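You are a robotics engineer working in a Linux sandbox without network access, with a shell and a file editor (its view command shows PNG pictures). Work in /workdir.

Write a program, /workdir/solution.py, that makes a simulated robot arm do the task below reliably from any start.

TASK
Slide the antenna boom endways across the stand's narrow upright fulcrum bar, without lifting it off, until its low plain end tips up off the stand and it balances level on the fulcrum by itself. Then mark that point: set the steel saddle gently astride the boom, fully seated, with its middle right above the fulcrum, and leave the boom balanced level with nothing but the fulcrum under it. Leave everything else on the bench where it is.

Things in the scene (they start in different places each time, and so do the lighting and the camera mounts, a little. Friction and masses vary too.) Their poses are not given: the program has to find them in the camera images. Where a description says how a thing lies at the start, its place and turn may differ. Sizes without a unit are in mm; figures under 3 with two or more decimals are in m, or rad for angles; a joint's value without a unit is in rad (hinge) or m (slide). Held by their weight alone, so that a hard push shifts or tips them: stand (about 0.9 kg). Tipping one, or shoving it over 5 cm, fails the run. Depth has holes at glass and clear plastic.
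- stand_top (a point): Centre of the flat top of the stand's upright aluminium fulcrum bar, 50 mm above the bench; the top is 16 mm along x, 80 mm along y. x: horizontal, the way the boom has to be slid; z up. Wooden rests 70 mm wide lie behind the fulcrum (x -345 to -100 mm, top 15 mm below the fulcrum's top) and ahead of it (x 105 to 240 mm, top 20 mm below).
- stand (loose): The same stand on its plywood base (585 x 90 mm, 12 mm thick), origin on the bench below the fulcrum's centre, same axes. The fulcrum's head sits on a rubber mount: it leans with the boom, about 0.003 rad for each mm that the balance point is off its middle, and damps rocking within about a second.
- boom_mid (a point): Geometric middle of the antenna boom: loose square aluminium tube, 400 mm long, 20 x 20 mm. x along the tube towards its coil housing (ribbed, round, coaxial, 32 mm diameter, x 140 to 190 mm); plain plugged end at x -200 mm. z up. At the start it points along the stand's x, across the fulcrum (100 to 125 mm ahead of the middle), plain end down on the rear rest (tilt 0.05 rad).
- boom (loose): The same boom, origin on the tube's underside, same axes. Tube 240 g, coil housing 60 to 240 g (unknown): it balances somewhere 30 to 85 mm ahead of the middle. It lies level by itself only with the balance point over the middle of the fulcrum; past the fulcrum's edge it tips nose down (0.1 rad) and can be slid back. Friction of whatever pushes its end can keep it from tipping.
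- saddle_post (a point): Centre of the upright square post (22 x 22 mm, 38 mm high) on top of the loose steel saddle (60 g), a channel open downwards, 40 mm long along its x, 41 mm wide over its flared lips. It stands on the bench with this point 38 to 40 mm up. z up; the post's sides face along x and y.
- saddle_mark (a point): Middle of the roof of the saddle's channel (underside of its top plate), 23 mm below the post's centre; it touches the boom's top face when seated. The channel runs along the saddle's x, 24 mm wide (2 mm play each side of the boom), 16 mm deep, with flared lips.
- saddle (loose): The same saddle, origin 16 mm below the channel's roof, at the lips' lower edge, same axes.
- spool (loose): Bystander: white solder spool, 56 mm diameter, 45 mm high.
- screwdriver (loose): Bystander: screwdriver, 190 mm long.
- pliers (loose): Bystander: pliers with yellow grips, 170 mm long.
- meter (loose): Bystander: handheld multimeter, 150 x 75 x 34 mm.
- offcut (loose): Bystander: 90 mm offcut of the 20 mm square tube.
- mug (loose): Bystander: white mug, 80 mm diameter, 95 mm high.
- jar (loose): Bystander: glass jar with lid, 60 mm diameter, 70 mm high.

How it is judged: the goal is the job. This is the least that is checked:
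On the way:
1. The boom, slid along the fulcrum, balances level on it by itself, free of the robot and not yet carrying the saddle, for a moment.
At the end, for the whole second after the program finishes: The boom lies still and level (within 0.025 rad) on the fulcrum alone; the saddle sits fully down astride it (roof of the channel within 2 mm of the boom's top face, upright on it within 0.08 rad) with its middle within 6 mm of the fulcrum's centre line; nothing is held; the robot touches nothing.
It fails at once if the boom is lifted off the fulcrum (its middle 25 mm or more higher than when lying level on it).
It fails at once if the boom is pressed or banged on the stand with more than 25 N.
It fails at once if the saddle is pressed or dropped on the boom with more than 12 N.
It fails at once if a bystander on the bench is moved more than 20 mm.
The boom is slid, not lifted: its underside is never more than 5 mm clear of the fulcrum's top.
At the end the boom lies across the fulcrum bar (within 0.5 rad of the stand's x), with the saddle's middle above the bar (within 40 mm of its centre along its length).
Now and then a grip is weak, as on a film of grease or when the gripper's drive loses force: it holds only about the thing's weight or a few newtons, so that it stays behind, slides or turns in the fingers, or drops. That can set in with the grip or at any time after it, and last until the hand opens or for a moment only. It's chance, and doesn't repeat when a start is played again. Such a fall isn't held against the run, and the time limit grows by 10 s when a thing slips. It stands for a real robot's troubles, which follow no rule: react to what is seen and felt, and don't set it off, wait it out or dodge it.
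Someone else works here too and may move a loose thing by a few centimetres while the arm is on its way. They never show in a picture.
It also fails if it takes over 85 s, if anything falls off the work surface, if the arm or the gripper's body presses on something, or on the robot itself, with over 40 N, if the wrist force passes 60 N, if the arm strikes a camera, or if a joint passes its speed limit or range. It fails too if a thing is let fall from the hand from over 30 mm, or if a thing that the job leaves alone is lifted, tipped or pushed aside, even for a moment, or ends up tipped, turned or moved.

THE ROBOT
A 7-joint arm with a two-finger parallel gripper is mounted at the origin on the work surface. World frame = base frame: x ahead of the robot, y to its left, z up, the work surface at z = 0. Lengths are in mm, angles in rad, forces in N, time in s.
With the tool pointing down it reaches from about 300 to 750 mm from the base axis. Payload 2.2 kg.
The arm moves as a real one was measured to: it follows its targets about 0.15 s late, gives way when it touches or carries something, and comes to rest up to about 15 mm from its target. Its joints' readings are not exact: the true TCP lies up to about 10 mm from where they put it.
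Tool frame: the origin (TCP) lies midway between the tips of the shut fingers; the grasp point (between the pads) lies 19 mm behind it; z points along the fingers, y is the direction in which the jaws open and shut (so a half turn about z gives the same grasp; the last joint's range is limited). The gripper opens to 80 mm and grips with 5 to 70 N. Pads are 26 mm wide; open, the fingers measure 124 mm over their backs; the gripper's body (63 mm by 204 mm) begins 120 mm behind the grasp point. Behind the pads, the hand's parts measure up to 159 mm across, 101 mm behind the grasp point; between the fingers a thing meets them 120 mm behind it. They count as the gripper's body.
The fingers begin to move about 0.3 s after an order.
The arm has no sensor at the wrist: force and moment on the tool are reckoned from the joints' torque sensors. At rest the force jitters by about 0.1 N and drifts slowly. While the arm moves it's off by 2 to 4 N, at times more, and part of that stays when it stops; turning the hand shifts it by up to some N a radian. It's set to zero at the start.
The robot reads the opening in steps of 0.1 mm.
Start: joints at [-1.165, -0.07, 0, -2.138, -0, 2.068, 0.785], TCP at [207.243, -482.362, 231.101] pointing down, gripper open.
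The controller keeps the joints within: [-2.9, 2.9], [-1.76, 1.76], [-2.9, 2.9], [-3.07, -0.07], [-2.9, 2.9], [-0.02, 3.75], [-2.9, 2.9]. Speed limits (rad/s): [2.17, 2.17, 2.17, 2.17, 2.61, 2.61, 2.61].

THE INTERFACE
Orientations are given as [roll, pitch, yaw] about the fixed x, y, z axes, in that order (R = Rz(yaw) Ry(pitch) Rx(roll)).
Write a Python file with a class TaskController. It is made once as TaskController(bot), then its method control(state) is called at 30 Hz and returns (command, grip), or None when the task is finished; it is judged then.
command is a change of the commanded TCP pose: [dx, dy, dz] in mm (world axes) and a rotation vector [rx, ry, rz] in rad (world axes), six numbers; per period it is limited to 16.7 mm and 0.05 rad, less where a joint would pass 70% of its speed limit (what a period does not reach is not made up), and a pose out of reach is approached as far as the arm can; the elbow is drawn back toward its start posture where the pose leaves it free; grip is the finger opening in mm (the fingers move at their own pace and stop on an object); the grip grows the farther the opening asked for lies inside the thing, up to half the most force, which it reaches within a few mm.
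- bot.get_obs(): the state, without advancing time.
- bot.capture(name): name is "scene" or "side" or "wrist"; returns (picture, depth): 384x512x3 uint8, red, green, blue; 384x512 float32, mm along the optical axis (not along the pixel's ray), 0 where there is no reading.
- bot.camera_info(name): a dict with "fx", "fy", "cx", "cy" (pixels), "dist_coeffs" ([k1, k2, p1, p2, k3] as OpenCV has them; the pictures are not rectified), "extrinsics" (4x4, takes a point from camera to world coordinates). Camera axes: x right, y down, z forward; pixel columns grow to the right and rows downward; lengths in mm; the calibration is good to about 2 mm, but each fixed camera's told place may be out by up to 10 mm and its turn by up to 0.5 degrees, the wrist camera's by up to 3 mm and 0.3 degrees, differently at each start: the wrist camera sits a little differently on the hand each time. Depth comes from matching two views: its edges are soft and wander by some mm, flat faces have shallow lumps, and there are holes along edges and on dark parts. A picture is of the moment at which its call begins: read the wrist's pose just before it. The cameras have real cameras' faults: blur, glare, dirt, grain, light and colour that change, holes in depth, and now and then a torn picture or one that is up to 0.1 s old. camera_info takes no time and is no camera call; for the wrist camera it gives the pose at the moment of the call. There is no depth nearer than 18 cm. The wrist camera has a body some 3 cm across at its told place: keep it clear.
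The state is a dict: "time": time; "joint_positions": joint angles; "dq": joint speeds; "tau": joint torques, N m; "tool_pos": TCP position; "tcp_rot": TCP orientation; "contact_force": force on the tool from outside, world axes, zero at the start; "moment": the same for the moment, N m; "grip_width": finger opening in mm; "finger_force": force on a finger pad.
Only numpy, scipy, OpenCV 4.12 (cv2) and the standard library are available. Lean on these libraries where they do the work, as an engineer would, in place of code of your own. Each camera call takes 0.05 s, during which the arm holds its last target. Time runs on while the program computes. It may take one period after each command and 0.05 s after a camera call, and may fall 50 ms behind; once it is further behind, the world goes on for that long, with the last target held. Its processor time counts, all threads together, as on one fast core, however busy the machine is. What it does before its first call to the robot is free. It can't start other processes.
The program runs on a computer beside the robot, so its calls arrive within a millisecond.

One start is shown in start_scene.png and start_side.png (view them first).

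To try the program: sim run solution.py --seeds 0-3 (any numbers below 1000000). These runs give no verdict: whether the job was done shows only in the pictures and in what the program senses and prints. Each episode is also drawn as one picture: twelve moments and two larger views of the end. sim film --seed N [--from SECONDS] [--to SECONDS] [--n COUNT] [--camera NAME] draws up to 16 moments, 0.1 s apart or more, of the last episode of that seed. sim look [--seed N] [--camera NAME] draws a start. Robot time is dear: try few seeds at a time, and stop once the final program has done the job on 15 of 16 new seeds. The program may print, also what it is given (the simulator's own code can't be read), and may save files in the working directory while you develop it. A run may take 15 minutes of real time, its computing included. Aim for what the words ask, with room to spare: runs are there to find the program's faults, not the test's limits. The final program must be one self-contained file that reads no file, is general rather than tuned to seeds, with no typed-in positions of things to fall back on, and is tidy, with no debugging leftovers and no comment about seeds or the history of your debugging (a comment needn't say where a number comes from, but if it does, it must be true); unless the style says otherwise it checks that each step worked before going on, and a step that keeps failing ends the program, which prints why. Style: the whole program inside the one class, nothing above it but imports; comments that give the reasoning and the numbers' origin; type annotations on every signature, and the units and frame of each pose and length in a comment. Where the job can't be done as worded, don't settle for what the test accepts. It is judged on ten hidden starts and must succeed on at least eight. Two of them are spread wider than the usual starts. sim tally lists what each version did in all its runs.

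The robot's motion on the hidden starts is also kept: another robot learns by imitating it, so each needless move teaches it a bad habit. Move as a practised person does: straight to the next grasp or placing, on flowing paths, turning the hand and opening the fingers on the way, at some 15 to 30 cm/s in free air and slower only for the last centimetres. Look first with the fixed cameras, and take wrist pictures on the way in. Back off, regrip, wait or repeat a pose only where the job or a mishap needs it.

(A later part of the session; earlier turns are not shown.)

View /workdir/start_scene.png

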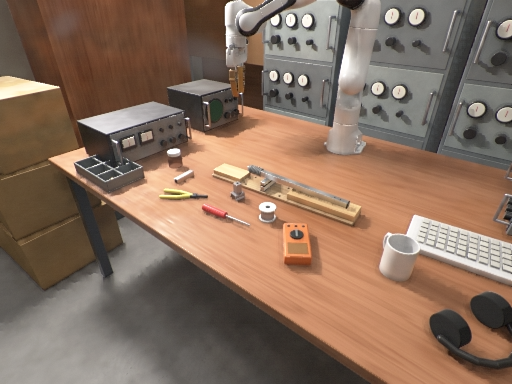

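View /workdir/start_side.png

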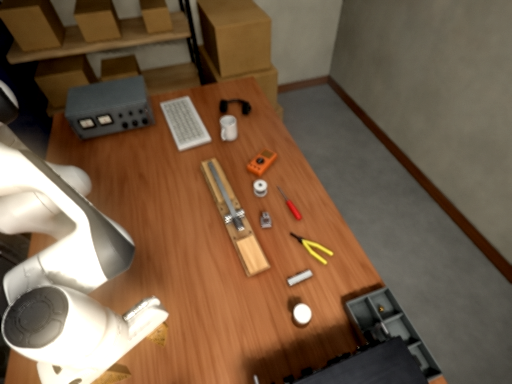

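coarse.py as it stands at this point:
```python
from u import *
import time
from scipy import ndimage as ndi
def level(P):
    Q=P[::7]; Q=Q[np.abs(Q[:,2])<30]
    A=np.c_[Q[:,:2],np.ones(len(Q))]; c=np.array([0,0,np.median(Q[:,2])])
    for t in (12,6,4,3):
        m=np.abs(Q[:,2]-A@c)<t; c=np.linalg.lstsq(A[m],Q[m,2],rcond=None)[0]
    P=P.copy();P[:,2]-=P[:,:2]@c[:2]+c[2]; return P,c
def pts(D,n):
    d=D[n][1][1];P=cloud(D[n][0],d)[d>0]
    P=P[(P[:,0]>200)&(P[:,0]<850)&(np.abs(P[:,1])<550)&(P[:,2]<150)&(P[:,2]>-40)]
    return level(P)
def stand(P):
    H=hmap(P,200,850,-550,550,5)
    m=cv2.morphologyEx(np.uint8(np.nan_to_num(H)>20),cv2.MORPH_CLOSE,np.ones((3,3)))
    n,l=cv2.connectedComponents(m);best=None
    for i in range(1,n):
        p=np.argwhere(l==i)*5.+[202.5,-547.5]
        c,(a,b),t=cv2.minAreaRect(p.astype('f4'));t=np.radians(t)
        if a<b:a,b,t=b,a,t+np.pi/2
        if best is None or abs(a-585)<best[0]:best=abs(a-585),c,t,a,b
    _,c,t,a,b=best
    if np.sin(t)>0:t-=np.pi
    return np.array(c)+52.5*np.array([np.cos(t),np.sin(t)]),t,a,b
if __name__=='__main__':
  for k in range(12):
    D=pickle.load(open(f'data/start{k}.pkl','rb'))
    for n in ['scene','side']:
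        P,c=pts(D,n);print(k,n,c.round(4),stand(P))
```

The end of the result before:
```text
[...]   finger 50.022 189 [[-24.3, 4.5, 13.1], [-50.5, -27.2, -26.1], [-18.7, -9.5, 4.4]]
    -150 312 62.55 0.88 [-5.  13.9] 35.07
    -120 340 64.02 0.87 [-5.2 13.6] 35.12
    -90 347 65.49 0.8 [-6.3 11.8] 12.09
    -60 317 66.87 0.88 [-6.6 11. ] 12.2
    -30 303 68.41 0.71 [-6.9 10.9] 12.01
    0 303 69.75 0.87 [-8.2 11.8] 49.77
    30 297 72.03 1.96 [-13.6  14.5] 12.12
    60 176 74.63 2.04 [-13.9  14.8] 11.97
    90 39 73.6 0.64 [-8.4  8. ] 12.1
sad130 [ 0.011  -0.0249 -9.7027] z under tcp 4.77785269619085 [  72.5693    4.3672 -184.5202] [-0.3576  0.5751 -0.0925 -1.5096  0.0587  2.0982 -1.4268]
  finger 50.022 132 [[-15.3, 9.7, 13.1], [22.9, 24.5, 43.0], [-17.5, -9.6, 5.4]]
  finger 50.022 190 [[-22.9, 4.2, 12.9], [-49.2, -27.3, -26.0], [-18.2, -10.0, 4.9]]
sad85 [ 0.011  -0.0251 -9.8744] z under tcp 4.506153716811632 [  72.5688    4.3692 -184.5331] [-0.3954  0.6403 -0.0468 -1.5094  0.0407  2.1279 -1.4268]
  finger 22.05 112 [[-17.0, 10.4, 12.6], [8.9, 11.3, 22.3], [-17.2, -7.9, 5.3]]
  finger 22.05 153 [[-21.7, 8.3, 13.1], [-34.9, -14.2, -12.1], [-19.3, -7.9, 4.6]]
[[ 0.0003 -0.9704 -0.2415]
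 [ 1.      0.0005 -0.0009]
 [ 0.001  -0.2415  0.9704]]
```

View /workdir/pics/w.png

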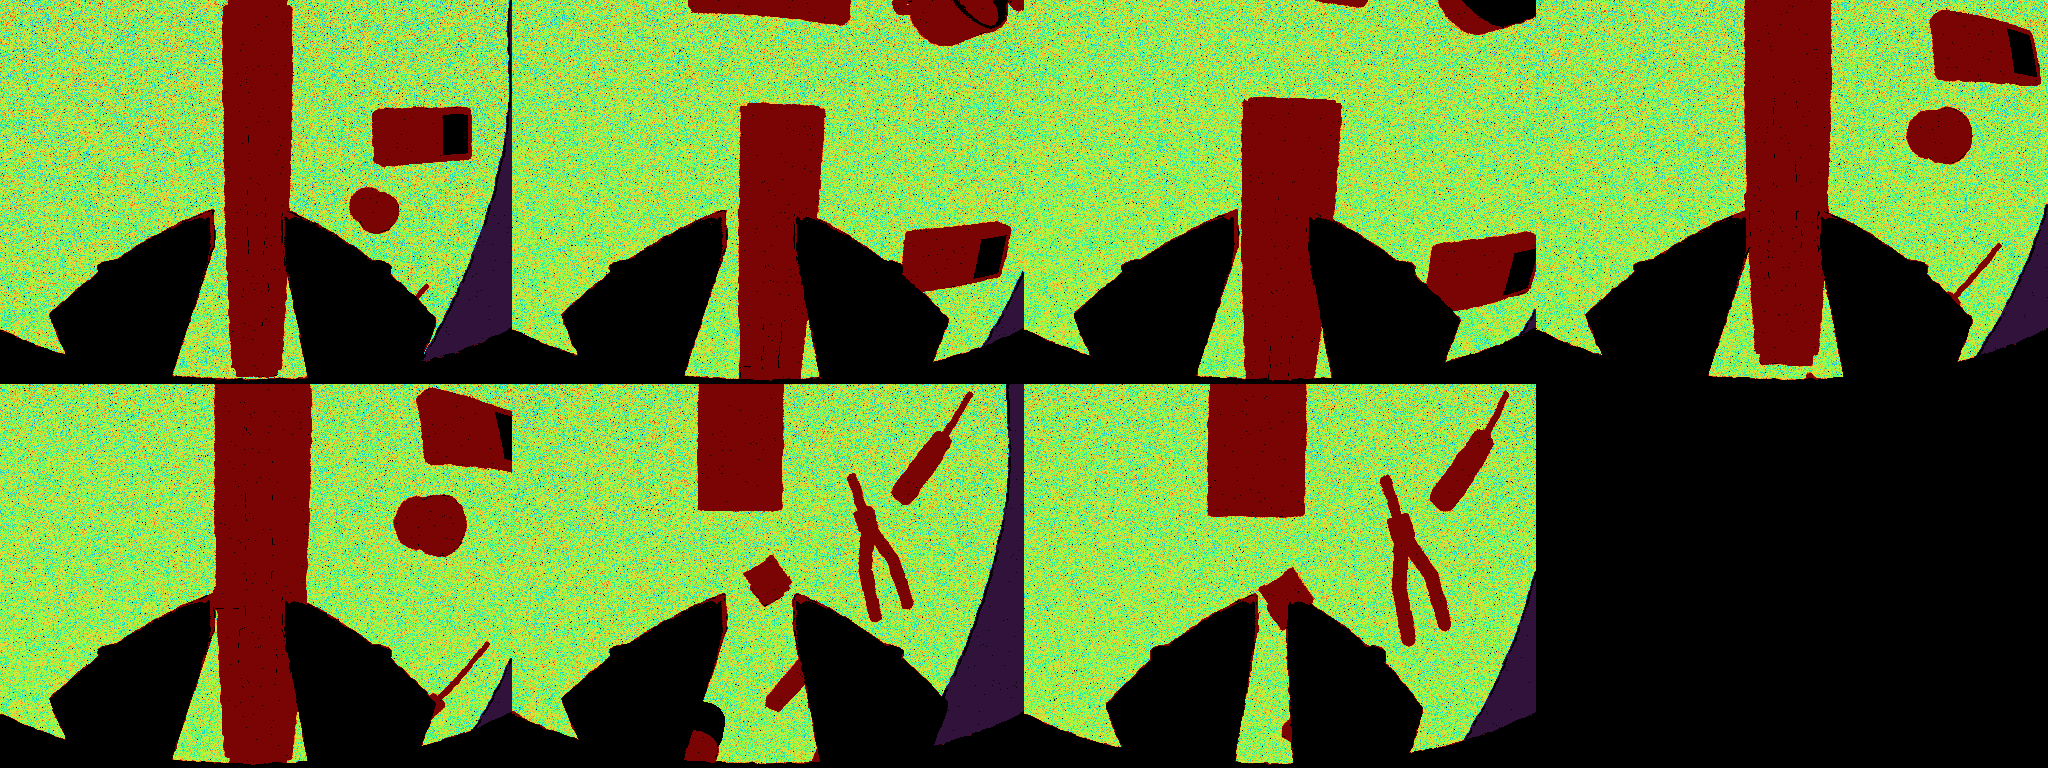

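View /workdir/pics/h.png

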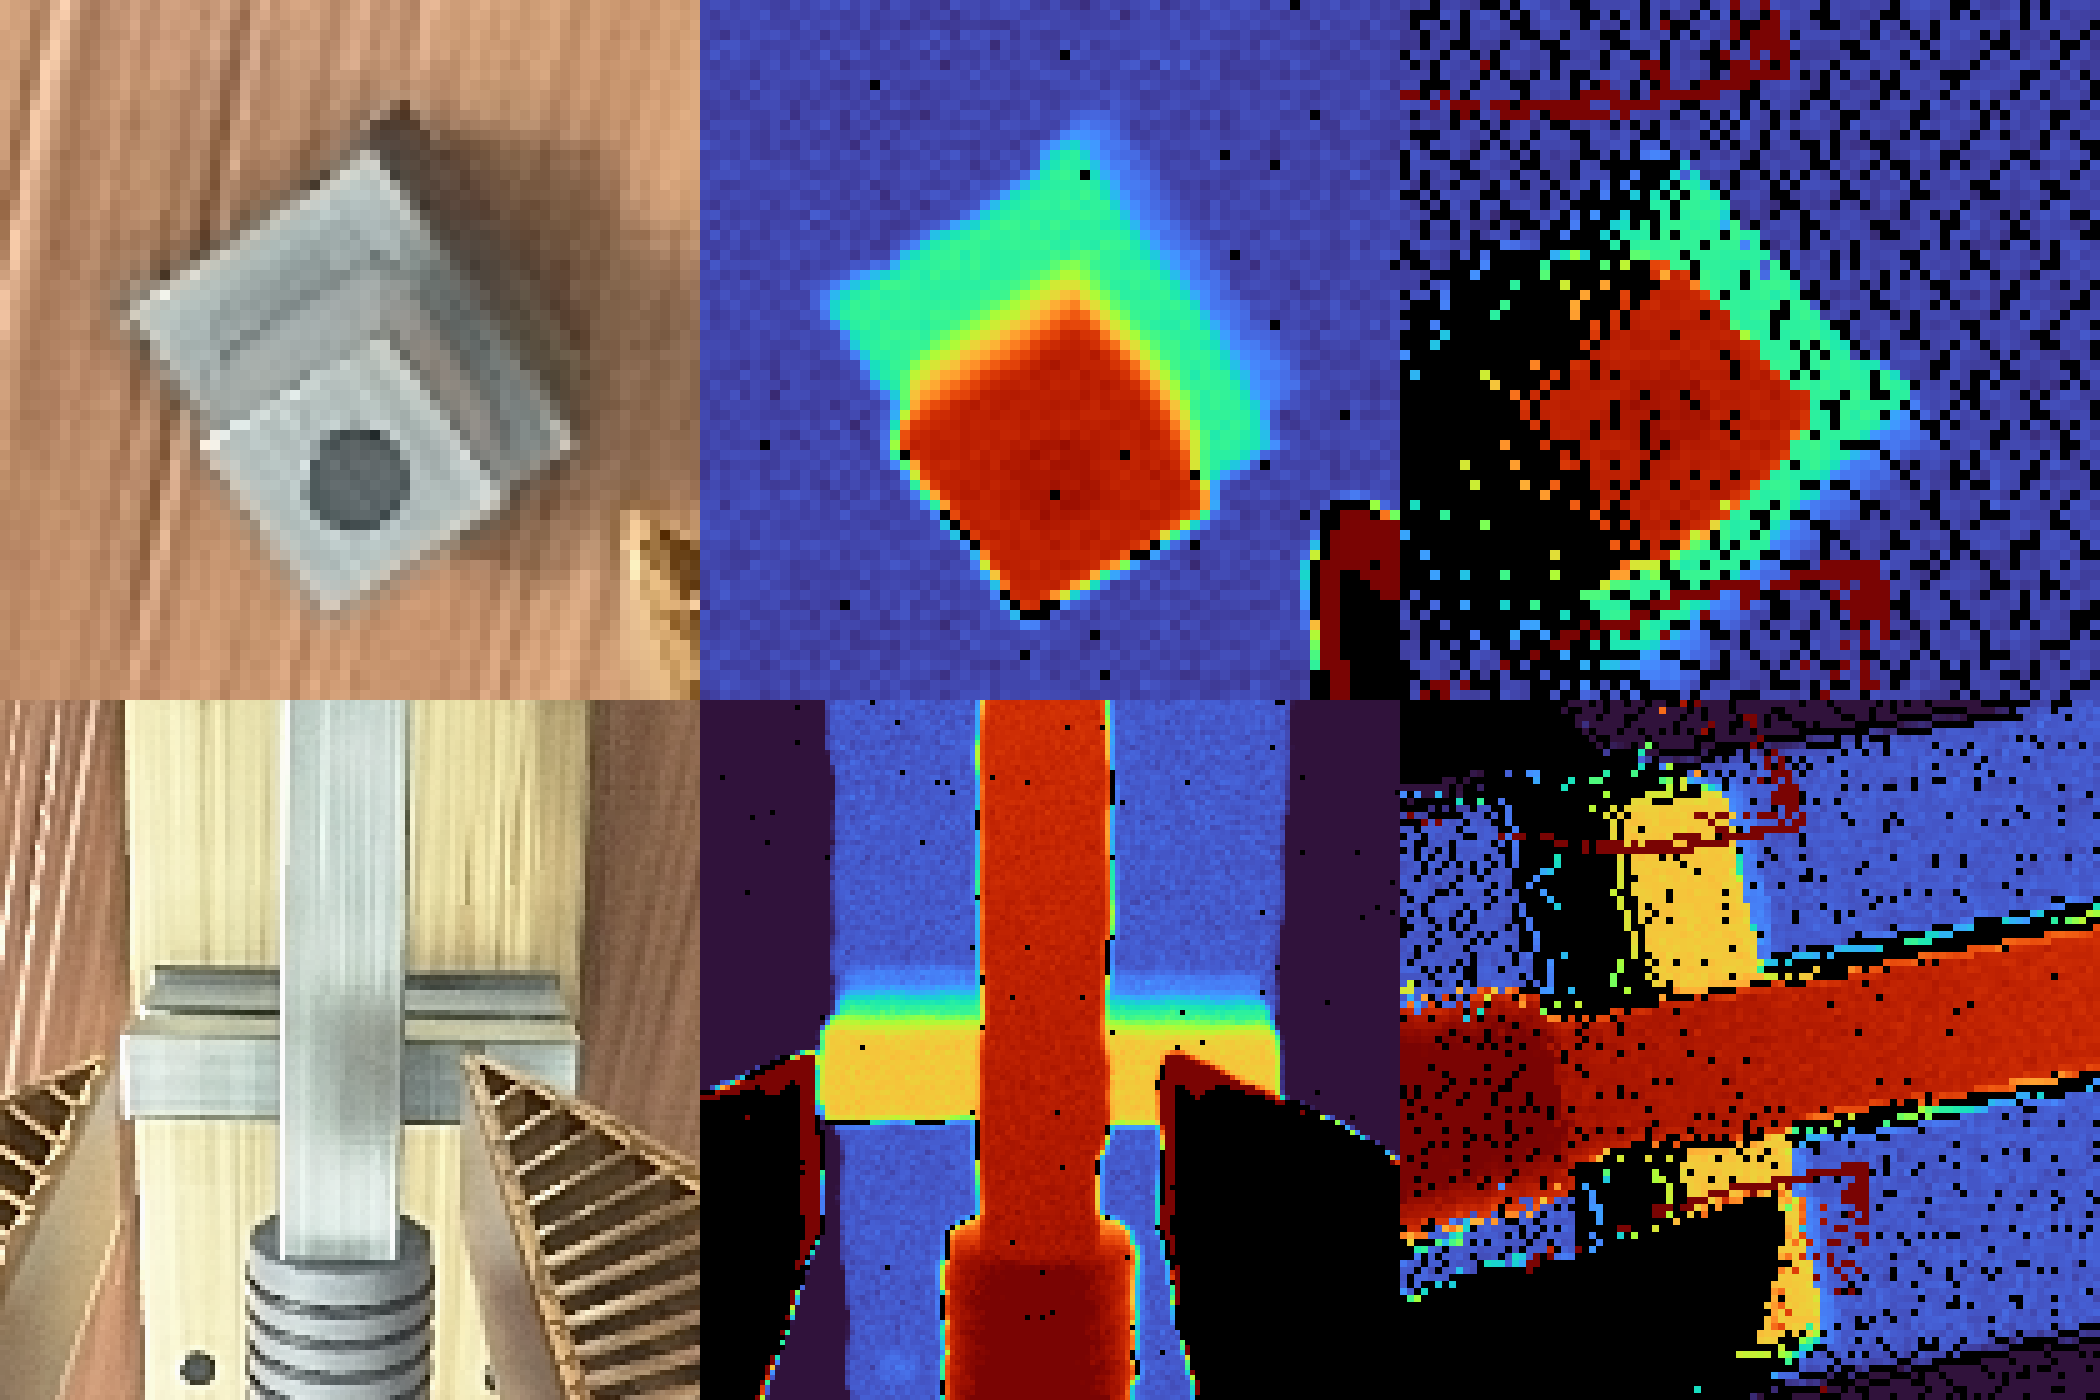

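```bash
cd /workdir; cat > v.py <<'E'
from coarse import *
np.set_printoptions(suppress=True,linewidth=200,precision=2)
from scipy.spatial.transform import Rotation as R
for k in range(12):
    D=pickle.load(open(f'data/start{k}.pkl','rb'));o=D['st'];i=D['wrist'][0];Rt=R.from_euler('xyz',o['tcp_rot']).as_matrix();out=[]
    for im,d in D['wrist'][1:]:
        C=cloud(i,d)[d>0];F=(C-o['tool_pos'])@Rt;G=F[(F[:,2]<6)&(F[:,0]<7)&(F[:,0]>-10)&(abs(abs(F[:,1])-40)<7)]
        a,b=[np.median(G[G[:,1]*s>0,1]) for s in (1,-1)];out+=[len(G),(a+b)/2,a-b]
    P,c=level(C[C[:,2]>-40])
    print(k,np.array(out),c*[100,100,1],P[abs(P[:,2])<6,2].std().round(2),[(D[n][j][1][100:300,200:330]==0).mean().round(2).item() for n in ('scene','side') for j in (1,2,3)])
log,sh=pickle.load(open('data/ex_563.pkl','rb'));c0,t,sd=sh[0]
n,o,i,im,d=sh[6];P,c=level(cloud(i,d)[d>0]);P=P[np.hypot(*(P[:,:2]-sd).T)<45]
c,s,a=cv2.minAreaRect(P[abs(P[:,2]-58)<2,:2].astype('f4'));print(c,s,a,np.median(P[abs(P[:,2]-58)<4,2]),np.median(P[abs(P[:,2]-20)<4,2]));a=np.radians(a)
Q=(P[:,:2]-c)@np.array([[np.cos(a),-np.sin(a)],[np.sin(a),np.cos(a)]])
im=np.full((700,1400,3),255,'u1')
for k in (0,1):
    for g in range(-30,31,5):cv2.line(im,(350+700*k+g*10,0),(350+700*k+g*10,700),(220,220,220))
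    for g in range(0,61,10):cv2.line(im,(0,650-g*10),(1400,650-g*10),(220,220,220))
    for q,z in zip(Q,P[:,2]):
        if abs(q[1-k])<15:cv2.circle(im,(int(350+700*k+q[k]*10),int(650-z*10)),2,(0,0,0),-1)
cv2.imwrite('pics/h.png',im)
E
python3 v.py
```

View /workdir/pics/h.png

```text
0 [186.     1.14  79.87 200.     1.12  79.81 185.     1.19  79.68] [-0.   -2.09 -5.81] 0.9 [0.03, 0.03, 0.03, 0.04, 0.03, 0.04]
1 [202.     0.95  79.96 207.     1.09  79.84 196.     0.93  79.7 ] [-0.55 -2.46 -7.62] 0.9 [0.04, 0.04, 0.04, 0.03, 0.04, 0.04]
2 [194.     0.67  80.55 182.     0.67  80.11 183.     0.63  80.12] [-0.18 -2.13 -6.55] 0.89 [0.04, 0.04, 0.04, 0.04, 0.05, 0.05]
3 [195.    -1.61  80.09 203.    -1.6   80.35 190.    -1.63  79.96] [-0.29 -2.2  -6.35] 0.91 [0.04, 0.04, 0.03, 0.04, 0.04, 0.04]
4 [212.     0.41  80.01 216.     0.44  79.83 216.     0.57  79.92] [-0.3  -2.18 -8.96] 0.9 [0.04, 0.04, 0.04, 0.04, 0.05, 0.05]
5 [199.     1.39  80.36 202.     1.33  80.31 196.     1.31  80.55] [-0.25 -2.15 -6.61] 0.91 [0.03, 0.04, 0.04, 0.04, 0.04, 0.04]
6 [203.     1.3   80.24 206.     1.23  80.39 206.     1.25  80.36] [-0.37 -2.38 -9.33] 0.89 [0.04, 0.04, 0.04, 0.04, 0.04, 0.04]
7 [186.    -0.38  79.84 174.    -0.48  79.98 175.    -0.42  79.78] [-0.55 -2.12 -4.53] 0.9 [0.04, 0.04, 0.04, 0.03, 0.03, 0.03]
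8 [202.    -0.52  80.07 199.    -0.57  80.09 187.    -0.6   79.97] [-0.61 -2.38 -6.83] 0.9 [0.05, 0.05, 0.05, 0.04, 0.03, 0.03]
9 [212.    -1.69  80.08 215.    -1.67  80.   222.    -1.67  80.17] [-0.11 -2.25 -8.87] 0.92 [0.03, 0.03, 0.03, 0.05, 0.05, 0.06]
10 [180.     1.77  80.12 181.     1.98  80.24 170.     1.8   79.9 ] [-0.3  -2.68 -8.33] 0.91 [0.04, 0.04, 0.04, 0.04, 0.05, 0.04]
11 [227.     1.47  80.12 229.     1.54  79.95 231.     1.48  80.11] [-0.77 -2.45 -8.56] 0.89 [0.04, 0.04, 0.04, 0.04, 0.03, 0.03]
(659.297607421875, -303.9677734375) (25.70197868347168, 47.91921615600586) 70.36100006103516 59.102813203543754 21.114024304332702
```

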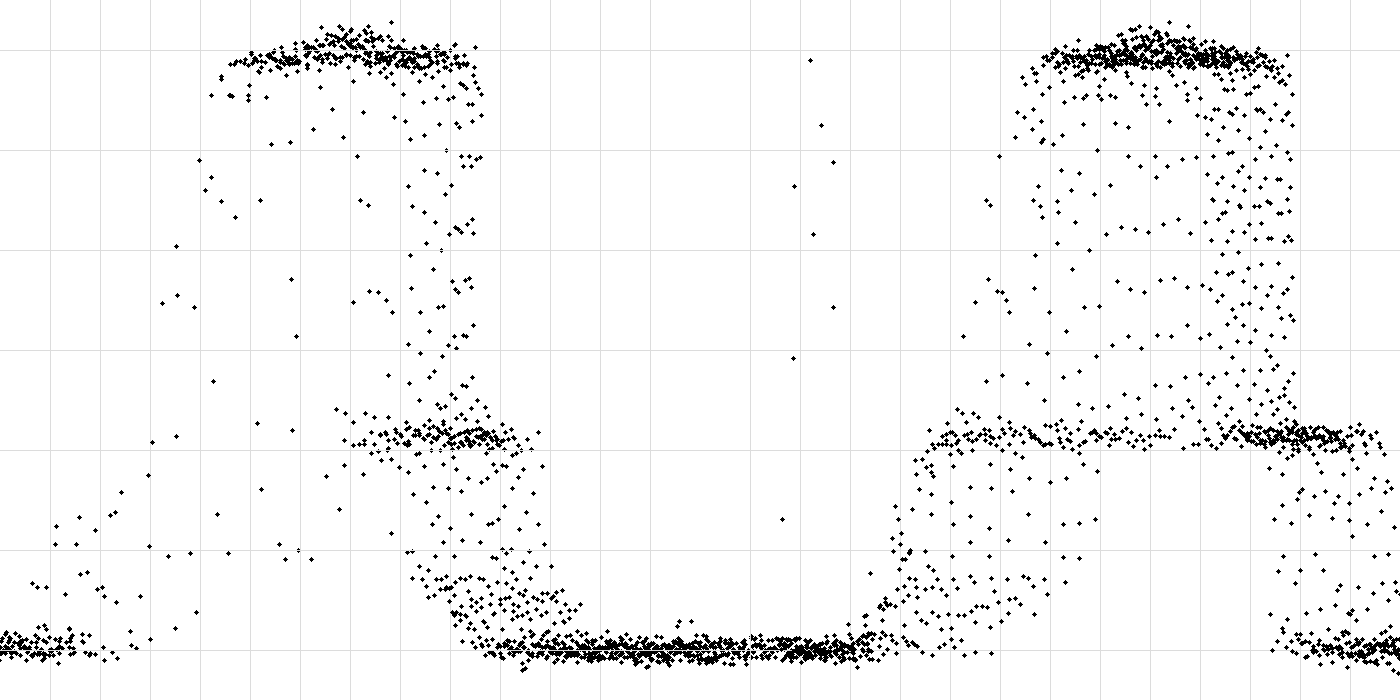

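```bash
cd /workdir; cat > solution.py <<'E'
from collections import deque
from collections.abc import Callable, Generator, Sequence
from types import SimpleNamespace
from typing import Any

import cv2
import numpy as np
from scipy.interpolate import BPoly
from scipy.optimize import least_squares
from scipy.spatial.transform import Rotation
from scipy.stats import theilslopes


class TaskController:
    """Balances the boom on the fulcrum and sets the saddle on the balance point."""

    STAND_FACES = ((35.0, -222.5, 122.5, 35.0), (50.0, 0.0, 8.0, 40.0), (30.0, 172.5, 67.5, 35.0))
    SADDLE_FACES = ((59.0, 0.0, 11.0, 11.0), (21.0, 0.0, 20.0, 15.5))
    BOOM_TOP = 70.0
    LEAN = 0.003
    LEVEL = 0.007
    TIPPED = 0.035
    HOLD = 60.0
    HANG = 7.0
    CELL = 5.0
    MAP_ORIGIN = np.array([-100.0, -650.0])
    MAP_SIZE = 260
    LAG = 0.15
    CRUISE = 280.0
    ACCEL = 600.0
    TURN_RATE = 1.1

    def __init__(self, bot: Any) -> None:
        cv2.setNumThreads(1)
        self.bot = bot
        self.state = bot.get_obs()
        self.dt = 1 / 30
        self.rays: dict[str, np.ndarray] = {}
        self.plumb = Rotation.identity()
        self.floor = 0.0
        self.jaw_offset = 0.0
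        self.seen = {name: deque(maxlen=3) for name in ("bench", "stand", "boom", "tilt", "tail", "saddle", "held")}
        self.last_picture = 0.0
        self.grip = 80.0
        self.aim = self._hand()
        self.lagged = np.array([self.aim, self.aim])
        self.trim = np.zeros(6)
        self.sent_pos = self.state["tool_pos"].copy()
        self.sent_rot = Rotation.from_euler("xyz", self.state["tcp_rot"])
        self.job = self._job()

    def control(self, state: dict[str, Any]) -> tuple[np.ndarray, float] | None:
        self.dt = float(np.clip(state["time"] - self.state["time"], 1 / 30, 0.1))
        self.state = state
        try:
            next(self.job)
        except StopIteration:
            return None
        except RuntimeError as reason:
            print(f"Giving up: {reason}")
            return None
        return self._servo(), self.grip

    # ---------------------------------------------------------------- the job

    def _job(self) -> Generator[None, None, None]:
        self._survey()
        yield
        yield from self._balance()
        for _ in range(3):
            if (yield from self._pick()) and (yield from self._place()):
                print("Done")
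                return
        raise RuntimeError("the saddle would not stay seated")

    def _balance(self) -> Generator[None, None, None]:
        def hold() -> np.ndarray:
            boom, behind = self._known("boom"), self._known("tail") - self.HOLD
            xy = self._to_world(boom, [-behind, 0.0])
            return np.array([*xy, self.BOOM_TOP - self._known("tilt") * behind - 12.0, self._hand_yaw(boom[2], xy)])

        def look(view: SimpleNamespace) -> None:
            self._see_boom(view)
            if len(self.seen["saddle"]) < 3:
                self._see_saddle(view)

        self.grip = 44.0
        yield from self._travel(hold, look, rise=0.0, drop=25.0, gate=20.0, slack=4.0)
        nearest, farthest = 230.0, 285.0
        for _ in range(12):
            tail, tilt = self._known("tail"), self._known("tilt")
            if abs(tilt) < self.LEVEL:
                return
            if tilt > self.TIPPED:
                farthest = min(farthest, tail - 7.0)
                shift, lift = tail - max(farthest - 5.5, (nearest + farthest) / 2), 1.0
            elif tilt < -self.TIPPED:
                nearest = max(nearest, tail + 7.0)
                shift, lift = tail - min(nearest + 5.5, (nearest + farthest) / 2), -1.0
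            else:
                shift, lift = tilt / self.LEAN, tilt * (tail - self.HOLD)
            if (np.abs(hold() - self.aim) > [6.0, 12.0, 16.0, 0.06]).any():
                yield from self._glide(hold())
            if (yield from self._close(19.0, 20.0)):
                heading = self._known("boom")[2]
                yield from self._glide(self.aim + [shift * np.cos(heading), shift * np.sin(heading), lift, 0.0])
            yield from self._open(36.0)
            yield from self._watch_boom()
        raise RuntimeError("the boom would not balance")

    def _watch_boom(self) -> Generator[None, None, None]:
        start, tilts = self.state["time"], self.seen["tilt"]
        tilts.clear()
        while len(tilts) < 3 or np.ptp(tilts) > 0.002:
            if self.state["time"] - start > 4.0:
                raise RuntimeError("the boom is not seen lying still")
            self._glance(self._see_boom)
            yield

    def _pick(self) -> Generator[None, None, bool]:
        yaw = self.aim[3]

        def post() -> np.ndarray:
            if not self.seen["saddle"]:
                return np.array([*self.saddle_hint, 21.0 + self.HANG, yaw])
            saddle = self._known("saddle")
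            return np.array([*saddle[:2], 21.0 + self.HANG, self._wrap(saddle[2], yaw, np.pi)])

        self.grip = 48.0
        yield from self._travel(post, self._see_saddle, rise=85.0 - self.aim[2], drop=50.0, gate=40.0, slack=4.0)
        self.seen["held"].append(np.array([0.0, self.HANG]))
        return (yield from self._close(12.0, 22.0))

    def _place(self) -> Generator[None, None, bool]:
        def seat() -> np.ndarray:
            boom, (ahead, hang) = self._known("boom"), self._known("held")
            yaw = self._hand_yaw(boom[2], boom[:2])
            return np.array([*self._to_world([*boom[:2], yaw], [-ahead, 0.0]), self.BOOM_TOP + 4.0 + hang + 2.0, yaw])

        def look(view: SimpleNamespace) -> None:
            self._see_boom(view)
            self._see_held(view)

        yield from self._travel(seat, look, rise=70.0, drop=26.0, gate=20.0, slack=1.5)
        yield from self._touch_down()
        yield from self._open(48.0)
        yield from self._glide(self.aim + [0.0, 0.0, 70.0, 0.0])
        yield from self._watch_boom()
        return True

    def _touch_down(self) -> Generator[None, None, None]:
        free, lowest = self.state["contact_force"][2], self.aim[2] - 4.0
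        while self.aim[2] > lowest and self.state["contact_force"][2] - free < 2.0:
            self.aim = self.aim - [0.0, 0.0, 8.0 * self.dt, 0.0]
            yield

    # ---------------------------------------------------------------- motion

    def _travel(self, goal: Callable[[], np.ndarray], look: Callable[[SimpleNamespace], None],
                rise: float, drop: float, gate: float, slack: float) -> Generator[None, None, None]:
        up = np.array([0.0, 0.0, 1.0])
        start, planned = self.aim.copy(), goal()
        a, b = start[:3] + rise * up, planned[:3] + drop * up
        bow = min(0.25 * np.linalg.norm(b - a), 170.0) * up
        arc = BPoly(np.array([a, a + bow if rise else (a + b + bow) / 2, b + bow, b])[:, None], [0, 1])
        path = np.vstack([start[:3], arc(np.linspace(0, 1, 100)), planned[:3]])
        marks = np.r_[0.0, np.cumsum(np.linalg.norm(np.diff(path, axis=0), axis=1))]
        target, yaw = planned[:3].copy(), start[3]
        done = speed = spin = 0.0
        deadline = self.state["time"] + 12.0
        while done < marks[-1]:
            left = marks[-1] - done
            if left < 600.0:
                self._glance(look, 0.16 if left < 120.0 else 0.3)
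            wanted = goal()
            target += np.clip(6.0 * (wanted[:3] - target), -120.0, 120.0) * self.dt
            turn = wanted[3] - yaw
            eta = max(left - gate - 40.0, 0.0) / self.CRUISE + 0.2
            spin += np.clip(np.clip(turn / eta, -self.TURN_RATE, self.TURN_RATE) * (done >= min(rise, 40.0)) - spin,
                            -5.0 * self.dt, 5.0 * self.dt)
            yaw += spin * self.dt
            limit = min(self.CRUISE, 12.0 + 2.6 * left, 110.0 + 3.0 * max(done - rise, 0.0) if rise else self.CRUISE)
            miss = self._hand() + self.aim - self.lagged[1] - wanted
            if left > gate - 2.0 and (np.hypot(*miss[:2]) > slack or abs(miss[3]) > 0.05):
                limit = min(limit, max(left - gate, 0.0) / max(0.12, 0.6 * abs(turn) / self.TURN_RATE))
            speed = min(limit, speed + self.ACCEL * self.dt)
            done = min(done + speed * self.dt, marks[-1])
            share = np.interp(done, marks[[1, -2]], [0.0, 1.0])
            point = np.array([np.interp(done, marks, axis) for axis in path.T])
            self.aim = np.r_[point + share * (target - planned[:3]), yaw]
            if self.state["time"] > deadline:
                raise RuntimeError("the hand could not be lined up over its goal")
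            yield

    def _glide(self, goal: np.ndarray) -> Generator[None, None, None]:
        start, phase = self.aim.copy(), 0.0
        duration = 0.25 + 0.075 * np.sqrt(np.linalg.norm(goal[:3] - start[:3])) + abs(goal[3] - start[3])
        while phase < 1.0:
            phase = min(phase + self.dt / duration, 1.0)
            self.aim = start + (goal - start) * phase**2 * (3 - 2 * phase)
            yield

    def _close(self, opening: float, width: float) -> Generator[None, None, bool]:
        self.grip, start, widths = opening, self.state["time"], deque(maxlen=3)
        while self.state["time"] - start < 1.5:
            yield
            widths.append(self.state["grip_width"])
            if len(widths) == 3 and np.ptp(widths) < 0.4 and widths[-1] < width + 2.0:
                break
        return abs(widths[-1] - width) < 2.5

    def _open(self, opening: float) -> Generator[None, None, None]:
        self.grip, start, shut = opening, self.state["time"], self.state["grip_width"]
        while self.state["grip_width"] < min(shut + 8.0, opening - 2.0):
            if self.state["time"] - start > 3.0:
                raise RuntimeError("the fingers do not open")
            yield

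    def _servo(self) -> np.ndarray:
        if self.seen["bench"]:
            bench = self._known("bench")
            lean = self.plumb.as_rotvec()
            self.plumb = Rotation.from_rotvec(lean + 4.0 * self.dt * (bench[:3] - lean))
            self.floor += 4.0 * self.dt * (bench[3] - self.floor)
        error = np.r_[self.lagged[1, :3] - self._hand()[:3],
                      (self._pointing_down(self.lagged[1, 3]) * Rotation.from_euler("xyz", self.state["tcp_rot"]).inv()).as_rotvec()]
        blend = self.dt / (self.LAG / 2 + self.dt / 2)
        self.lagged[0] += blend * (self.aim - self.lagged[0])
        self.lagged[1] += blend * (self.lagged[0] - self.lagged[1])
        bound = np.repeat([18.0, 0.05], 3)
        error = np.clip(error, -bound / 3, bound / 3)
        self.trim = np.clip(self.trim + np.repeat([3.5, 2.5], 3) * error * self.dt, -bound, bound)
        push = self.trim + 0.5 * error
        move = self.aim[:3] + [0.0, 0.0, self.floor] + push[:3] - self.sent_pos
        turn = (Rotation.from_rotvec(push[3:]) * self._pointing_down(self.aim[3]) * self.sent_rot.inv()).as_rotvec()
        move *= 16.5 / max(np.linalg.norm(move), 16.5)
        turn *= 0.049 / max(np.linalg.norm(turn), 0.049)
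        self.sent_pos += move
        self.sent_rot = Rotation.from_rotvec(turn) * self.sent_rot
        return np.r_[move, turn]

    def _pointing_down(self, yaw: float) -> Rotation:
        return self.plumb.inv() * Rotation.from_euler("xyz", [np.pi, 0.0, yaw])

    def _hand(self) -> np.ndarray:
        joints = self.state["joint_positions"]
        yaw = self._wrap(self.state["tcp_rot"][2], joints[0] + joints[2] - joints[6] + np.pi / 4, 2 * np.pi)
        return np.r_[self.state["tool_pos"] - [0.0, 0.0, self.floor], yaw]

    def _hand_yaw(self, heading: float, xy: np.ndarray) -> float:
        middle = np.arctan2(xy[1], xy[0]) + np.pi / 4
        yaw = self._wrap(heading + np.pi, middle, 2 * np.pi)
        return yaw if abs(yaw - middle) < 2.6 else self._wrap(yaw, middle, np.pi)

    # ---------------------------------------------------------------- fixed cameras

    def _survey(self) -> None:
        clouds = [self._fixed_cloud(name) for name in ("scene", "side")]
        stand = self._find_stand(np.vstack(clouds))
        self.saddle_hint = self._find_saddle(clouds, stand)
        for name, value in (("stand", stand), ("boom", stand), ("tilt", 0.05), ("tail", 312.0)):
            self.seen[name].append(value)
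        self._calibrate_jaws()

    def _fixed_cloud(self, name: str) -> np.ndarray:
        eye, rays, depth = self._capture(name)
        points = (eye + rays * depth[..., None]).reshape(-1, 3)
        cells = (points[:, :2] - self.MAP_ORIGIN) / self.CELL
        points = points[((cells > 0) & (cells < self.MAP_SIZE - 1)).all(axis=1) & (np.abs(points[:, 2] - 50.0) < 90.0)]
        plane = self._bench_plane(points[::10])
        points[:, 2] -= points[:, :2] @ plane[:2] + plane[2]
        return points

    def _height_map(self, points: np.ndarray) -> tuple[np.ndarray, tuple[np.ndarray, np.ndarray]]:
        columns, rows = np.round((points[:, :2] - self.MAP_ORIGIN) / self.CELL).astype(int).T
        heights = np.zeros((self.MAP_SIZE, self.MAP_SIZE), np.float32)
        np.maximum.at(heights, (rows, columns), points[:, 2])
        return heights, (rows, columns)

    def _find_stand(self, points: np.ndarray) -> np.ndarray:
        heights = cv2.morphologyEx(self._height_map(points)[0], cv2.MORPH_CLOSE, np.ones((3, 3)))
        x, y = np.meshgrid(np.arange(-360.0, 256.0, self.CELL), np.arange(-65.0, 66.0, self.CELL))
        model = np.zeros(x.shape, np.float32)
        for top, centre, half_x, half_y in ((12.0, -52.5, 292.5, 45.0), *self.STAND_FACES, (65.0, -112.0, 200.0, 12.0)):
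            model[(np.abs(x - centre) <= half_x) & (np.abs(y) <= half_y)] = top
        middle, matches = self.MAP_SIZE / 2, []
        for yaw in np.linspace(-np.pi, np.pi, 105, endpoint=False):
            warp = cv2.getRotationMatrix2D((middle, middle), np.degrees(yaw), 1.0)
            cost, _, corner, _ = cv2.minMaxLoc(cv2.matchTemplate(cv2.warpAffine(heights, warp, heights.shape), model, cv2.TM_SQDIFF))
            cell = cv2.invertAffineTransform(warp) @ [corner[0] - x[0, 0] / self.CELL, corner[1] - y[0, 0] / self.CELL, 1.0]
            matches.append((np.sqrt(cost / model.size), *(self.MAP_ORIGIN + cell * self.CELL), yaw))
        misfit, *pose = min(matches)
        return np.array(pose)

    def _find_saddle(self, clouds: list[np.ndarray], stand: np.ndarray) -> np.ndarray | None:
        posts = []
        for points in clouds:
            local = self._to_local(stand, points[:, :2])
            points = points[(points[:, 2] > 38.0) & ((np.abs(local[:, 0] + 52.5) > 300.0) | (np.abs(local[:, 1]) > 55.0))]
            heights, cells = self._height_map(points)
            labels = cv2.connectedComponents(cv2.dilate(np.uint8(heights > 0), np.ones((3, 3))))[1][cells]
            for label in np.flatnonzero(np.bincount(labels) >= 12):
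                blob = points[labels == label]
                centre = np.median(blob[:, :2], axis=0)
                radius = np.percentile(np.linalg.norm(blob[:, :2] - centre, axis=1), 85)
                misfit = np.hypot((np.percentile(blob[:, 2], 85) - 58.0) / 8.0, (radius - 15.0) / 12.0)
                if misfit < 1.0:
                    posts.append([*centre, (1.0 - misfit) * min(len(blob), 40)])
        if not posts:
            return None
        posts = np.array(posts)
        votes = (np.linalg.norm(posts[:, None, :2] - posts[:, :2], axis=2) < 40.0) * posts[:, 2]
        return np.average(posts[:, :2], axis=0, weights=votes[votes.sum(axis=1).argmax()])

    # ---------------------------------------------------------------- wrist camera

    def _calibrate_jaws(self) -> None:
        view = self._wrist_view()
        x, y, z = self._near_tool(view).T
        pads = (z < 6.0) & (x > -10.0) & (x < 7.0) & (np.abs(np.abs(y) - self.state["grip_width"] / 2) < 7.0)
        self.jaw_offset += (np.median(y[pads & (y > 0)]) + np.median(y[pads & (y < 0)])) / 2

    def _glance(self, look: Callable[[SimpleNamespace], None], interval: float = 0.16) -> None:
        if self.state["time"] - self.last_picture >= interval:
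            self.last_picture = self.state["time"]
            view = self._wrist_view()
            if view is not None:
                look(view)

    def _wrist_view(self) -> SimpleNamespace | None:
        state = self.bot.get_obs()
        eye, rays, depth = self._capture("wrist")
        tcp, tool = state["tool_pos"], Rotation.from_euler("xyz", state["tcp_rot"])
        eye = eye - tool.apply([0.0, self.jaw_offset, 0.0])
        plane = self._bench_plane((eye + rays[::8, ::8] * depth[::8, ::8, None]).reshape(-1, 3))
        if plane is None:
            return None
        lean, floor = np.array([-plane[1], plane[0], 0.0]), tcp[:2] @ plane[:2] + plane[2]
        self.seen["bench"].append(np.r_[lean, floor])
        plumb = Rotation.from_rotvec(lean)
        eye, tcp = tcp + plumb.apply(eye - tcp) - [0.0, 0.0, floor], tcp - [0.0, 0.0, floor]
        rays = cv2.transform(rays, plumb.as_matrix())
        return SimpleNamespace(eye=eye, rays=rays, depth=depth, z=np.float32(eye[2]) + rays[..., 2] * depth,
                               tcp=tcp, tool=(plumb * tool).as_matrix())

    def _near_tool(self, view: SimpleNamespace) -> np.ndarray:
        return (self._points(view, view.depth < 240.0) - view.tcp) @ view.tool

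    def _see_boom(self, view: SimpleNamespace) -> None:
        stand = self._fit(view, self.STAND_FACES, self._known("stand"), np.arange(-54.0, 55.0, 6.0), np.arange(-4, 5) * 0.04, 150)
        if stand is None:
            return
        self.seen["stand"].append(stand)
        points = self._points(view, (view.z > 51.0) & (view.z < 105.0))
        tool = (points - view.tcp) @ view.tool
        points = points[(np.abs(tool[:, 0]) > 28.0) | (tool[:, 2] > 40.0)]
        (x, y), z = self._to_local(stand, points[:, :2]).T, points[:, 2]
        slices = np.where((x > -340.0) & (x < -30.0) & (np.abs(y) < 48.0), -x // 10, 0).astype(int)
        spine = []
        for index in 1 + np.flatnonzero(np.bincount(slices)[1:] >= 30):
            part = np.flatnonzero(slices == index)
            part = part[np.abs(z[part] - np.median(z[part])) < 3.0]
            if len(part) >= 25:
                right, left = np.sort(y[part])[[len(part) // 20, -1 - len(part) // 20]]
                if 13.5 < left - right < 21.0:
                    spine.append([x[part].mean(), (left + right) / 2, z[part].mean()])
        if len(spine) < 5:
            return
        x, y, z = np.array(spine).T
        skew, side = theilslopes(y, x, method="joint")[:2]
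        tilt = np.median(((z - self.BOOM_TOP) / x)[len(x) // 2:])
        boom = np.r_[self._to_world(stand, [0.0, side]), stand[2] + np.arctan(skew)]
        self.seen["boom"].append(boom)
        self.seen["tilt"].append(tilt)
        top = self.BOOM_TOP - tilt * self._known("tail")
        x, y = self._to_local(boom, self._on_plane(view, (view.z < top - 6.0) & (view.z > 28.0), top)).T
        beyond = np.sort(-x[(np.abs(y) < 5.0) & (x < -150.0)])
        if len(beyond) >= 40:
            self.seen["tail"].append(beyond[4])

    def _see_saddle(self, view: SimpleNamespace) -> None:
        before = self._known("saddle") if self.seen["saddle"] else np.r_[self.saddle_hint, 0.0]
        saddle = self._locate_saddle(view, before[:2], 0.0)
        if saddle is not None:
            self.seen["saddle"].append(np.r_[saddle[:2], self._wrap(saddle[2], before[2], np.pi)])

    def _locate_saddle(self, view: SimpleNamespace, near: np.ndarray, raised: float) -> np.ndarray | None:
        faces = [(top + raised, *shape) for top, *shape in self.SADDLE_FACES]
        top = faces[0][0]
        for contour in cv2.findContours(self._face(view, top), cv2.RETR_EXTERNAL, cv2.CHAIN_APPROX_NONE)[0]:
            rim = np.float32(self._on_plane(view, (contour[:, 0, 1], contour[:, 0, 0]), top))
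            centre, sides, _ = cv2.minAreaRect(rim)
            if min(sides) > 16.0 and max(sides) < 29.0 and np.linalg.norm(centre - near) < 130.0:
                return self._fit(view, faces, np.r_[centre, 0.0], np.arange(-2.0, 3.0), np.arange(-16, 16) * np.pi / 32, 70)
        return None

    def _see_held(self, view: SimpleNamespace) -> None:
        if view.tcp[2] < 100.0:
            return
        x, y, z = self._near_tool(view).T
        ledge = (x > 12.0) & (x < 30.0) & (np.abs(y) < 9.0) & (z > 0.0) & (z < view.tcp[2] - 85.0)
        if ledge.sum() >= 40:
            hang = np.median(z[ledge])
            plate = ledge & (np.abs(z - hang) < 4.0)
            self.seen["held"].append(np.array([np.sort(x[plate])[-10] - 19.0, hang]))

    def _fit(self, view: SimpleNamespace, faces: Sequence[Sequence[float]], guess: np.ndarray,
             shifts: np.ndarray, turns: np.ndarray, enough: int) -> np.ndarray | None:
        edges = []
        for top, centre, half_x, half_y in faces:
            face, lower = self._face(view, top), np.uint8(view.z <= top - 4.0)
            rim = (face & cv2.dilate(lower, None)) | (lower & cv2.dilate(face, None))
            xy = self._on_plane(view, rim > 0, top - 4.0)
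            close = (np.abs(self._to_local(guess, xy) - [centre, 0.0]) < np.array([half_x, half_y]) + shifts[-1] + 12.0).all(axis=1)
            edges.append(np.c_[xy[close], np.tile([centre, half_x, half_y], (close.sum(), 1))])
        edges = np.vstack(edges)
        if len(edges) < enough:
            return None

        def gaps(pose: np.ndarray, rows: np.ndarray, dx: Any = 0.0, dy: Any = 0.0) -> np.ndarray:
            x, y = self._to_local(pose, rows[:, :2]).T
            return np.maximum(np.abs(x - dx - rows[:, 2]) - rows[:, 3], np.abs(y - dy) - rows[:, 4])

        few, cap = edges[::len(edges) // 150 + 1], max(shifts[1] - shifts[0], 3.0)
        dx, dy = shifts[:, None, None], shifts[None, :, None]
        costs = np.array([np.minimum(np.abs(gaps(guess + [0.0, 0.0, turn], few, dx, dy)), cap).mean(axis=2) for turn in turns])
        turn, i, j = np.unravel_index((costs + 0.002 * np.hypot(dx, dy)[..., 0]).argmin(), costs.shape)
        rough = guess + [0.0, 0.0, turns[turn]]
        rough[:2] = self._to_world(rough, [shifts[i], shifts[j]])
        pose = rough + least_squares(lambda step: np.r_[gaps(rough + step, edges), 0.2 * step[:2]], np.zeros(3),
                                     loss="cauchy", f_scale=1.5, x_scale=[1.0, 1.0, 0.01], ftol=1e-4, max_nfev=15).x
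        fitting = np.abs(gaps(pose, edges)) < 2.5
        return pose if fitting.sum() >= enough and fitting.mean() > 0.55 else None

    # ---------------------------------------------------------------- helpers

    def _capture(self, name: str) -> tuple[np.ndarray, np.ndarray, np.ndarray]:
        info = self.bot.camera_info(name)
        depth = self.bot.capture(name)[1]
        if name not in self.rays:
            pixels = np.float32(np.dstack(np.indices(depth.shape)[::-1])).reshape(-1, 1, 2)
            matrix = np.array([[info["fx"], 0.0, info["cx"]], [0.0, info["fy"], info["cy"]], [0.0, 0.0, 1.0]])
            flat = cv2.undistortPoints(pixels, matrix, np.asarray(info["dist_coeffs"]))
            self.rays[name] = cv2.convertPointsToHomogeneous(flat).reshape(*depth.shape, 3)
        pose = np.asarray(info["extrinsics"])
        return pose[:3, 3], cv2.transform(self.rays[name], pose[:3, :3]), np.where(depth > 0, depth, np.float32("nan"))

    def _known(self, name: str) -> Any:
        sightings = self.seen[name]
        return np.median(sightings, axis=0) if len(sightings) == 3 else sightings[-1]

    @staticmethod
    def _bench_plane(points: np.ndarray) -> np.ndarray | None:
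        points = points[np.abs(points[:, 2]) < 35.0]
        if len(points) < 200:
            return None
        terms, plane = np.c_[points[:, :2], np.ones(len(points))], np.array([0.0, 0.0, np.median(points[:, 2])])
        for band in (10.0, 6.0, 4.0, 3.0):
            flat = np.abs(points[:, 2] - terms @ plane) < band
            plane = np.linalg.lstsq(terms[flat], points[flat, 2], rcond=None)[0]
        return plane

    @staticmethod
    def _face(view: SimpleNamespace, top: float) -> np.ndarray:
        return cv2.morphologyEx(np.uint8(np.abs(view.z - top) < 4.0), cv2.MORPH_OPEN, np.ones((3, 3)))

    @staticmethod
    def _points(view: SimpleNamespace, pixels: np.ndarray) -> np.ndarray:
        return view.eye + view.rays[pixels] * view.depth[pixels][:, None]

    @staticmethod
    def _on_plane(view: SimpleNamespace, pixels: Any, height: float) -> np.ndarray:
        rays = view.rays[pixels]
        return view.eye[:2] + rays[:, :2] / rays[:, 2:] * (height - view.eye[2])

    @staticmethod
    def _to_world(pose: Sequence[float], xy: Sequence[float]) -> np.ndarray:
        cos, sin = np.cos(pose[2]), np.sin(pose[2])
        return np.asarray(xy) @ [[cos, sin], [-sin, cos]] + pose[:2]

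    @staticmethod
    def _to_local(pose: np.ndarray, xy: np.ndarray) -> np.ndarray:
        cos, sin = np.cos(pose[2]), np.sin(pose[2])
        return (xy - pose[:2]) @ [[cos, -sin], [sin, cos]]

    @staticmethod
    def _wrap(angle: float, near: float, period: float) -> float:
        return angle - period * round((angle - near) / period)
E
cat > off.py <<'E'
import pickle,numpy as np,time
from solution import TaskController as T
np.set_printoptions(suppress=True,linewidth=200,precision=3)
class B:
    def get_obs(s):return s.o
    def camera_info(s,n):return s.D[n][0]
    def capture(s,n):return s.D[n][s.j]
b=B()
for k in [*range(12),3]:
  for b.j in (1,2,3):
    b.D=pickle.load(open(f'data/start{k}.pkl','rb'));b.o=b.D['st'];c=T(b);t=time.process_time();c._survey()
    print(k,c._known('stand'),c.saddle_hint,round(c.jaw_offset,2),round(time.process_time()-t,2))
log,sh=pickle.load(open('data/ex_563.pkl','rb'));b.j=1
for n,o,i,im,d in sh[1:]:
    b.o=o;b.D={'wrist':[i,(im,d)]};t=time.perf_counter();v=c._wrist_view();t1=time.perf_counter();c._see_boom(v);t2=time.perf_counter();c._see_saddle(v)
    print(n,np.diff([t,t1,t2,time.perf_counter()]),*[f'{k} {np.array(x[-1]).round(4)}' for k,x in c.seen.items() if x])
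E
OPENBLAS_NUM_THREADS=1 python3 off.py
```

```text
0 [444.304 -70.91   -1.765] [648.212  60.917] 1.14 0.24
0 [444.304 -70.91   -1.765] [647.938  62.329] 1.12 0.22
0 [444.304 -70.91   -1.765] [649.531  61.155] 1.19 0.22
1 [494.155  -2.527  -1.705] [630.693 -65.414] 0.95 0.22
1 [494.155  -2.527  -1.705] [630.696 -67.865] 1.09 0.22
1 [494.155  -2.527  -1.705] [632.748 -68.84 ] 0.93 0.22
2 [431.242 -30.359  -1.526] [ 704.258 -126.845] 0.67 0.22
2 [431.242 -30.359  -1.526] [ 704.505 -125.438] 0.67 0.22
2 [431.242 -30.359  -1.526] [ 705.547 -126.64 ] 0.63 0.22
3 [563.159  12.322  -1.406] [ 650.877 -288.215] -1.61 0.23
3 [563.159  12.322  -1.406] [ 649.075 -291.91 ] -1.6 0.22
3 [563.159  12.322  -1.406] [ 649.509 -290.967] -1.63 0.23
4 [457.906 -27.725  -1.765] [601.909  11.312] 0.41 0.22
4 [457.906 -27.725  -1.765] [604.237  14.357] 0.44 0.22
4 [457.906 -27.725  -1.765] [603.029  12.259] 0.57 0.21
5 [529.682  -3.491  -1.646] [ 634.346 -210.487] 1.39 0.22
5 [529.309  -8.477  -1.646] [ 635.562 -210.666] 1.33 0.22
5 [529.682  -3.491  -1.646] [ 633.938 -210.572] 1.31 0.21
6 [430.336   8.968  -1.646] [600.324  51.97 ] 1.3 0.22
6 [430.336   8.968  -1.646] [601.907  54.255] 1.23 0.2
6 [430.336   8.968  -1.646] [602.81   52.424] 1.25 0.2
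7 [488.53   -6.81   -1.705] [ 587.488 -138.491] -0.38 0.2
7 [494.406  -5.862  -1.646] [ 586.227 -144.27 ] -0.48 0.2
7 [488.53   -6.81   -1.705] [ 588.664 -135.29 ] -0.42 0.2
8 [464.689  46.336  -1.466] [637.932 -63.127] -0.52 0.2
8 [464.689  46.336  -1.466] [639.931 -58.907] -0.57 0.2
8 [464.689  46.336  -1.466] [641.969 -58.348] -0.6 0.2
9 [ 447.904 -157.723   -1.705] [ 568.39  -103.471] -1.69 0.2
9 [ 447.233 -162.678   -1.705] [ 570.177 -103.184] -1.67 0.2
9 [ 447.233 -162.678   -1.705] [771.421 625.76 ] -1.67 0.2
10 [441.125 -16.471  -1.466] [625.659 -34.255] 1.77 0.2
10 [441.125 -16.471  -1.466] [624.817 -34.063] 1.98 0.2
10 [441.125 -16.471  -1.466] [625.578 -35.469] 1.8 0.2
11 [444.006  31.07   -1.765] [ 654.684 -170.933] 1.47 0.2
11 [444.006  31.07   -1.765] [ 654.303 -172.366] 1.54 0.2
11 [444.006  31.07   -1.765] [ 654.484 -171.869] 1.48 0.2
3 [563.159  12.322  -1.406] [ 650.877 -288.215] -1.61 0.21
3 [563.159  12.322  -1.406] [ 649.075 -291.91 ] -1.6 0.21
3 [563.159  12.322  -1.406] [ 649.509 -290.967] -1.63 0.21
high [0.002 0.011 0.   ] bench [0.01  0.021 0.    3.809] stand [566.748  11.687  -1.402] boom [566.1    11.576  -1.403] tilt 0.0488 tail 317.4921
mid [0.002 0.009 0.001] bench [0.003 0.022 0.    3.58 ] stand [566.615  13.877  -1.401] boom [566.086  13.786  -1.401] tilt 0.048 tail 316.0978
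low [0.002 0.008 0.   ] bench [0.002 0.022 0.    3.53 ] stand [566.994  14.119  -1.399] boom [566.358  14.009  -1.4  ] tilt 0.0478 tail 317.2427
ful130 [0.002 0.009 0.   ] bench [0.012 0.019 0.    3.935] stand [567.257  11.529  -1.399] boom [566.334  11.369  -1.403] tilt 0.0494 tail 317.2427
ful95 [0.002 0.009 0.   ] bench [0.013 0.019 0.    3.588] stand [567.296  11.671  -1.398] boom [566.721  11.57   -1.4  ] tilt 0.0488 tail 317.2427
sad130 [0.002 0.006 0.004] bench [0.024 0.011 0.    4.833] stand [567.187   9.353  -1.404] boom [566.721  11.57   -1.4  ] tilt 0.0488 tail 317.2427 saddle [ 650.769 -298.765   -0.797]
sad85 [0.002 0.006 0.   ] bench [0.024 0.011 0.    4.476] stand [567.289   9.153  -1.403] boom [566.721  11.57   -1.4  ] tilt 0.0488 tail 317.2427 saddle [ 650.769 -298.765   -0.797]
```

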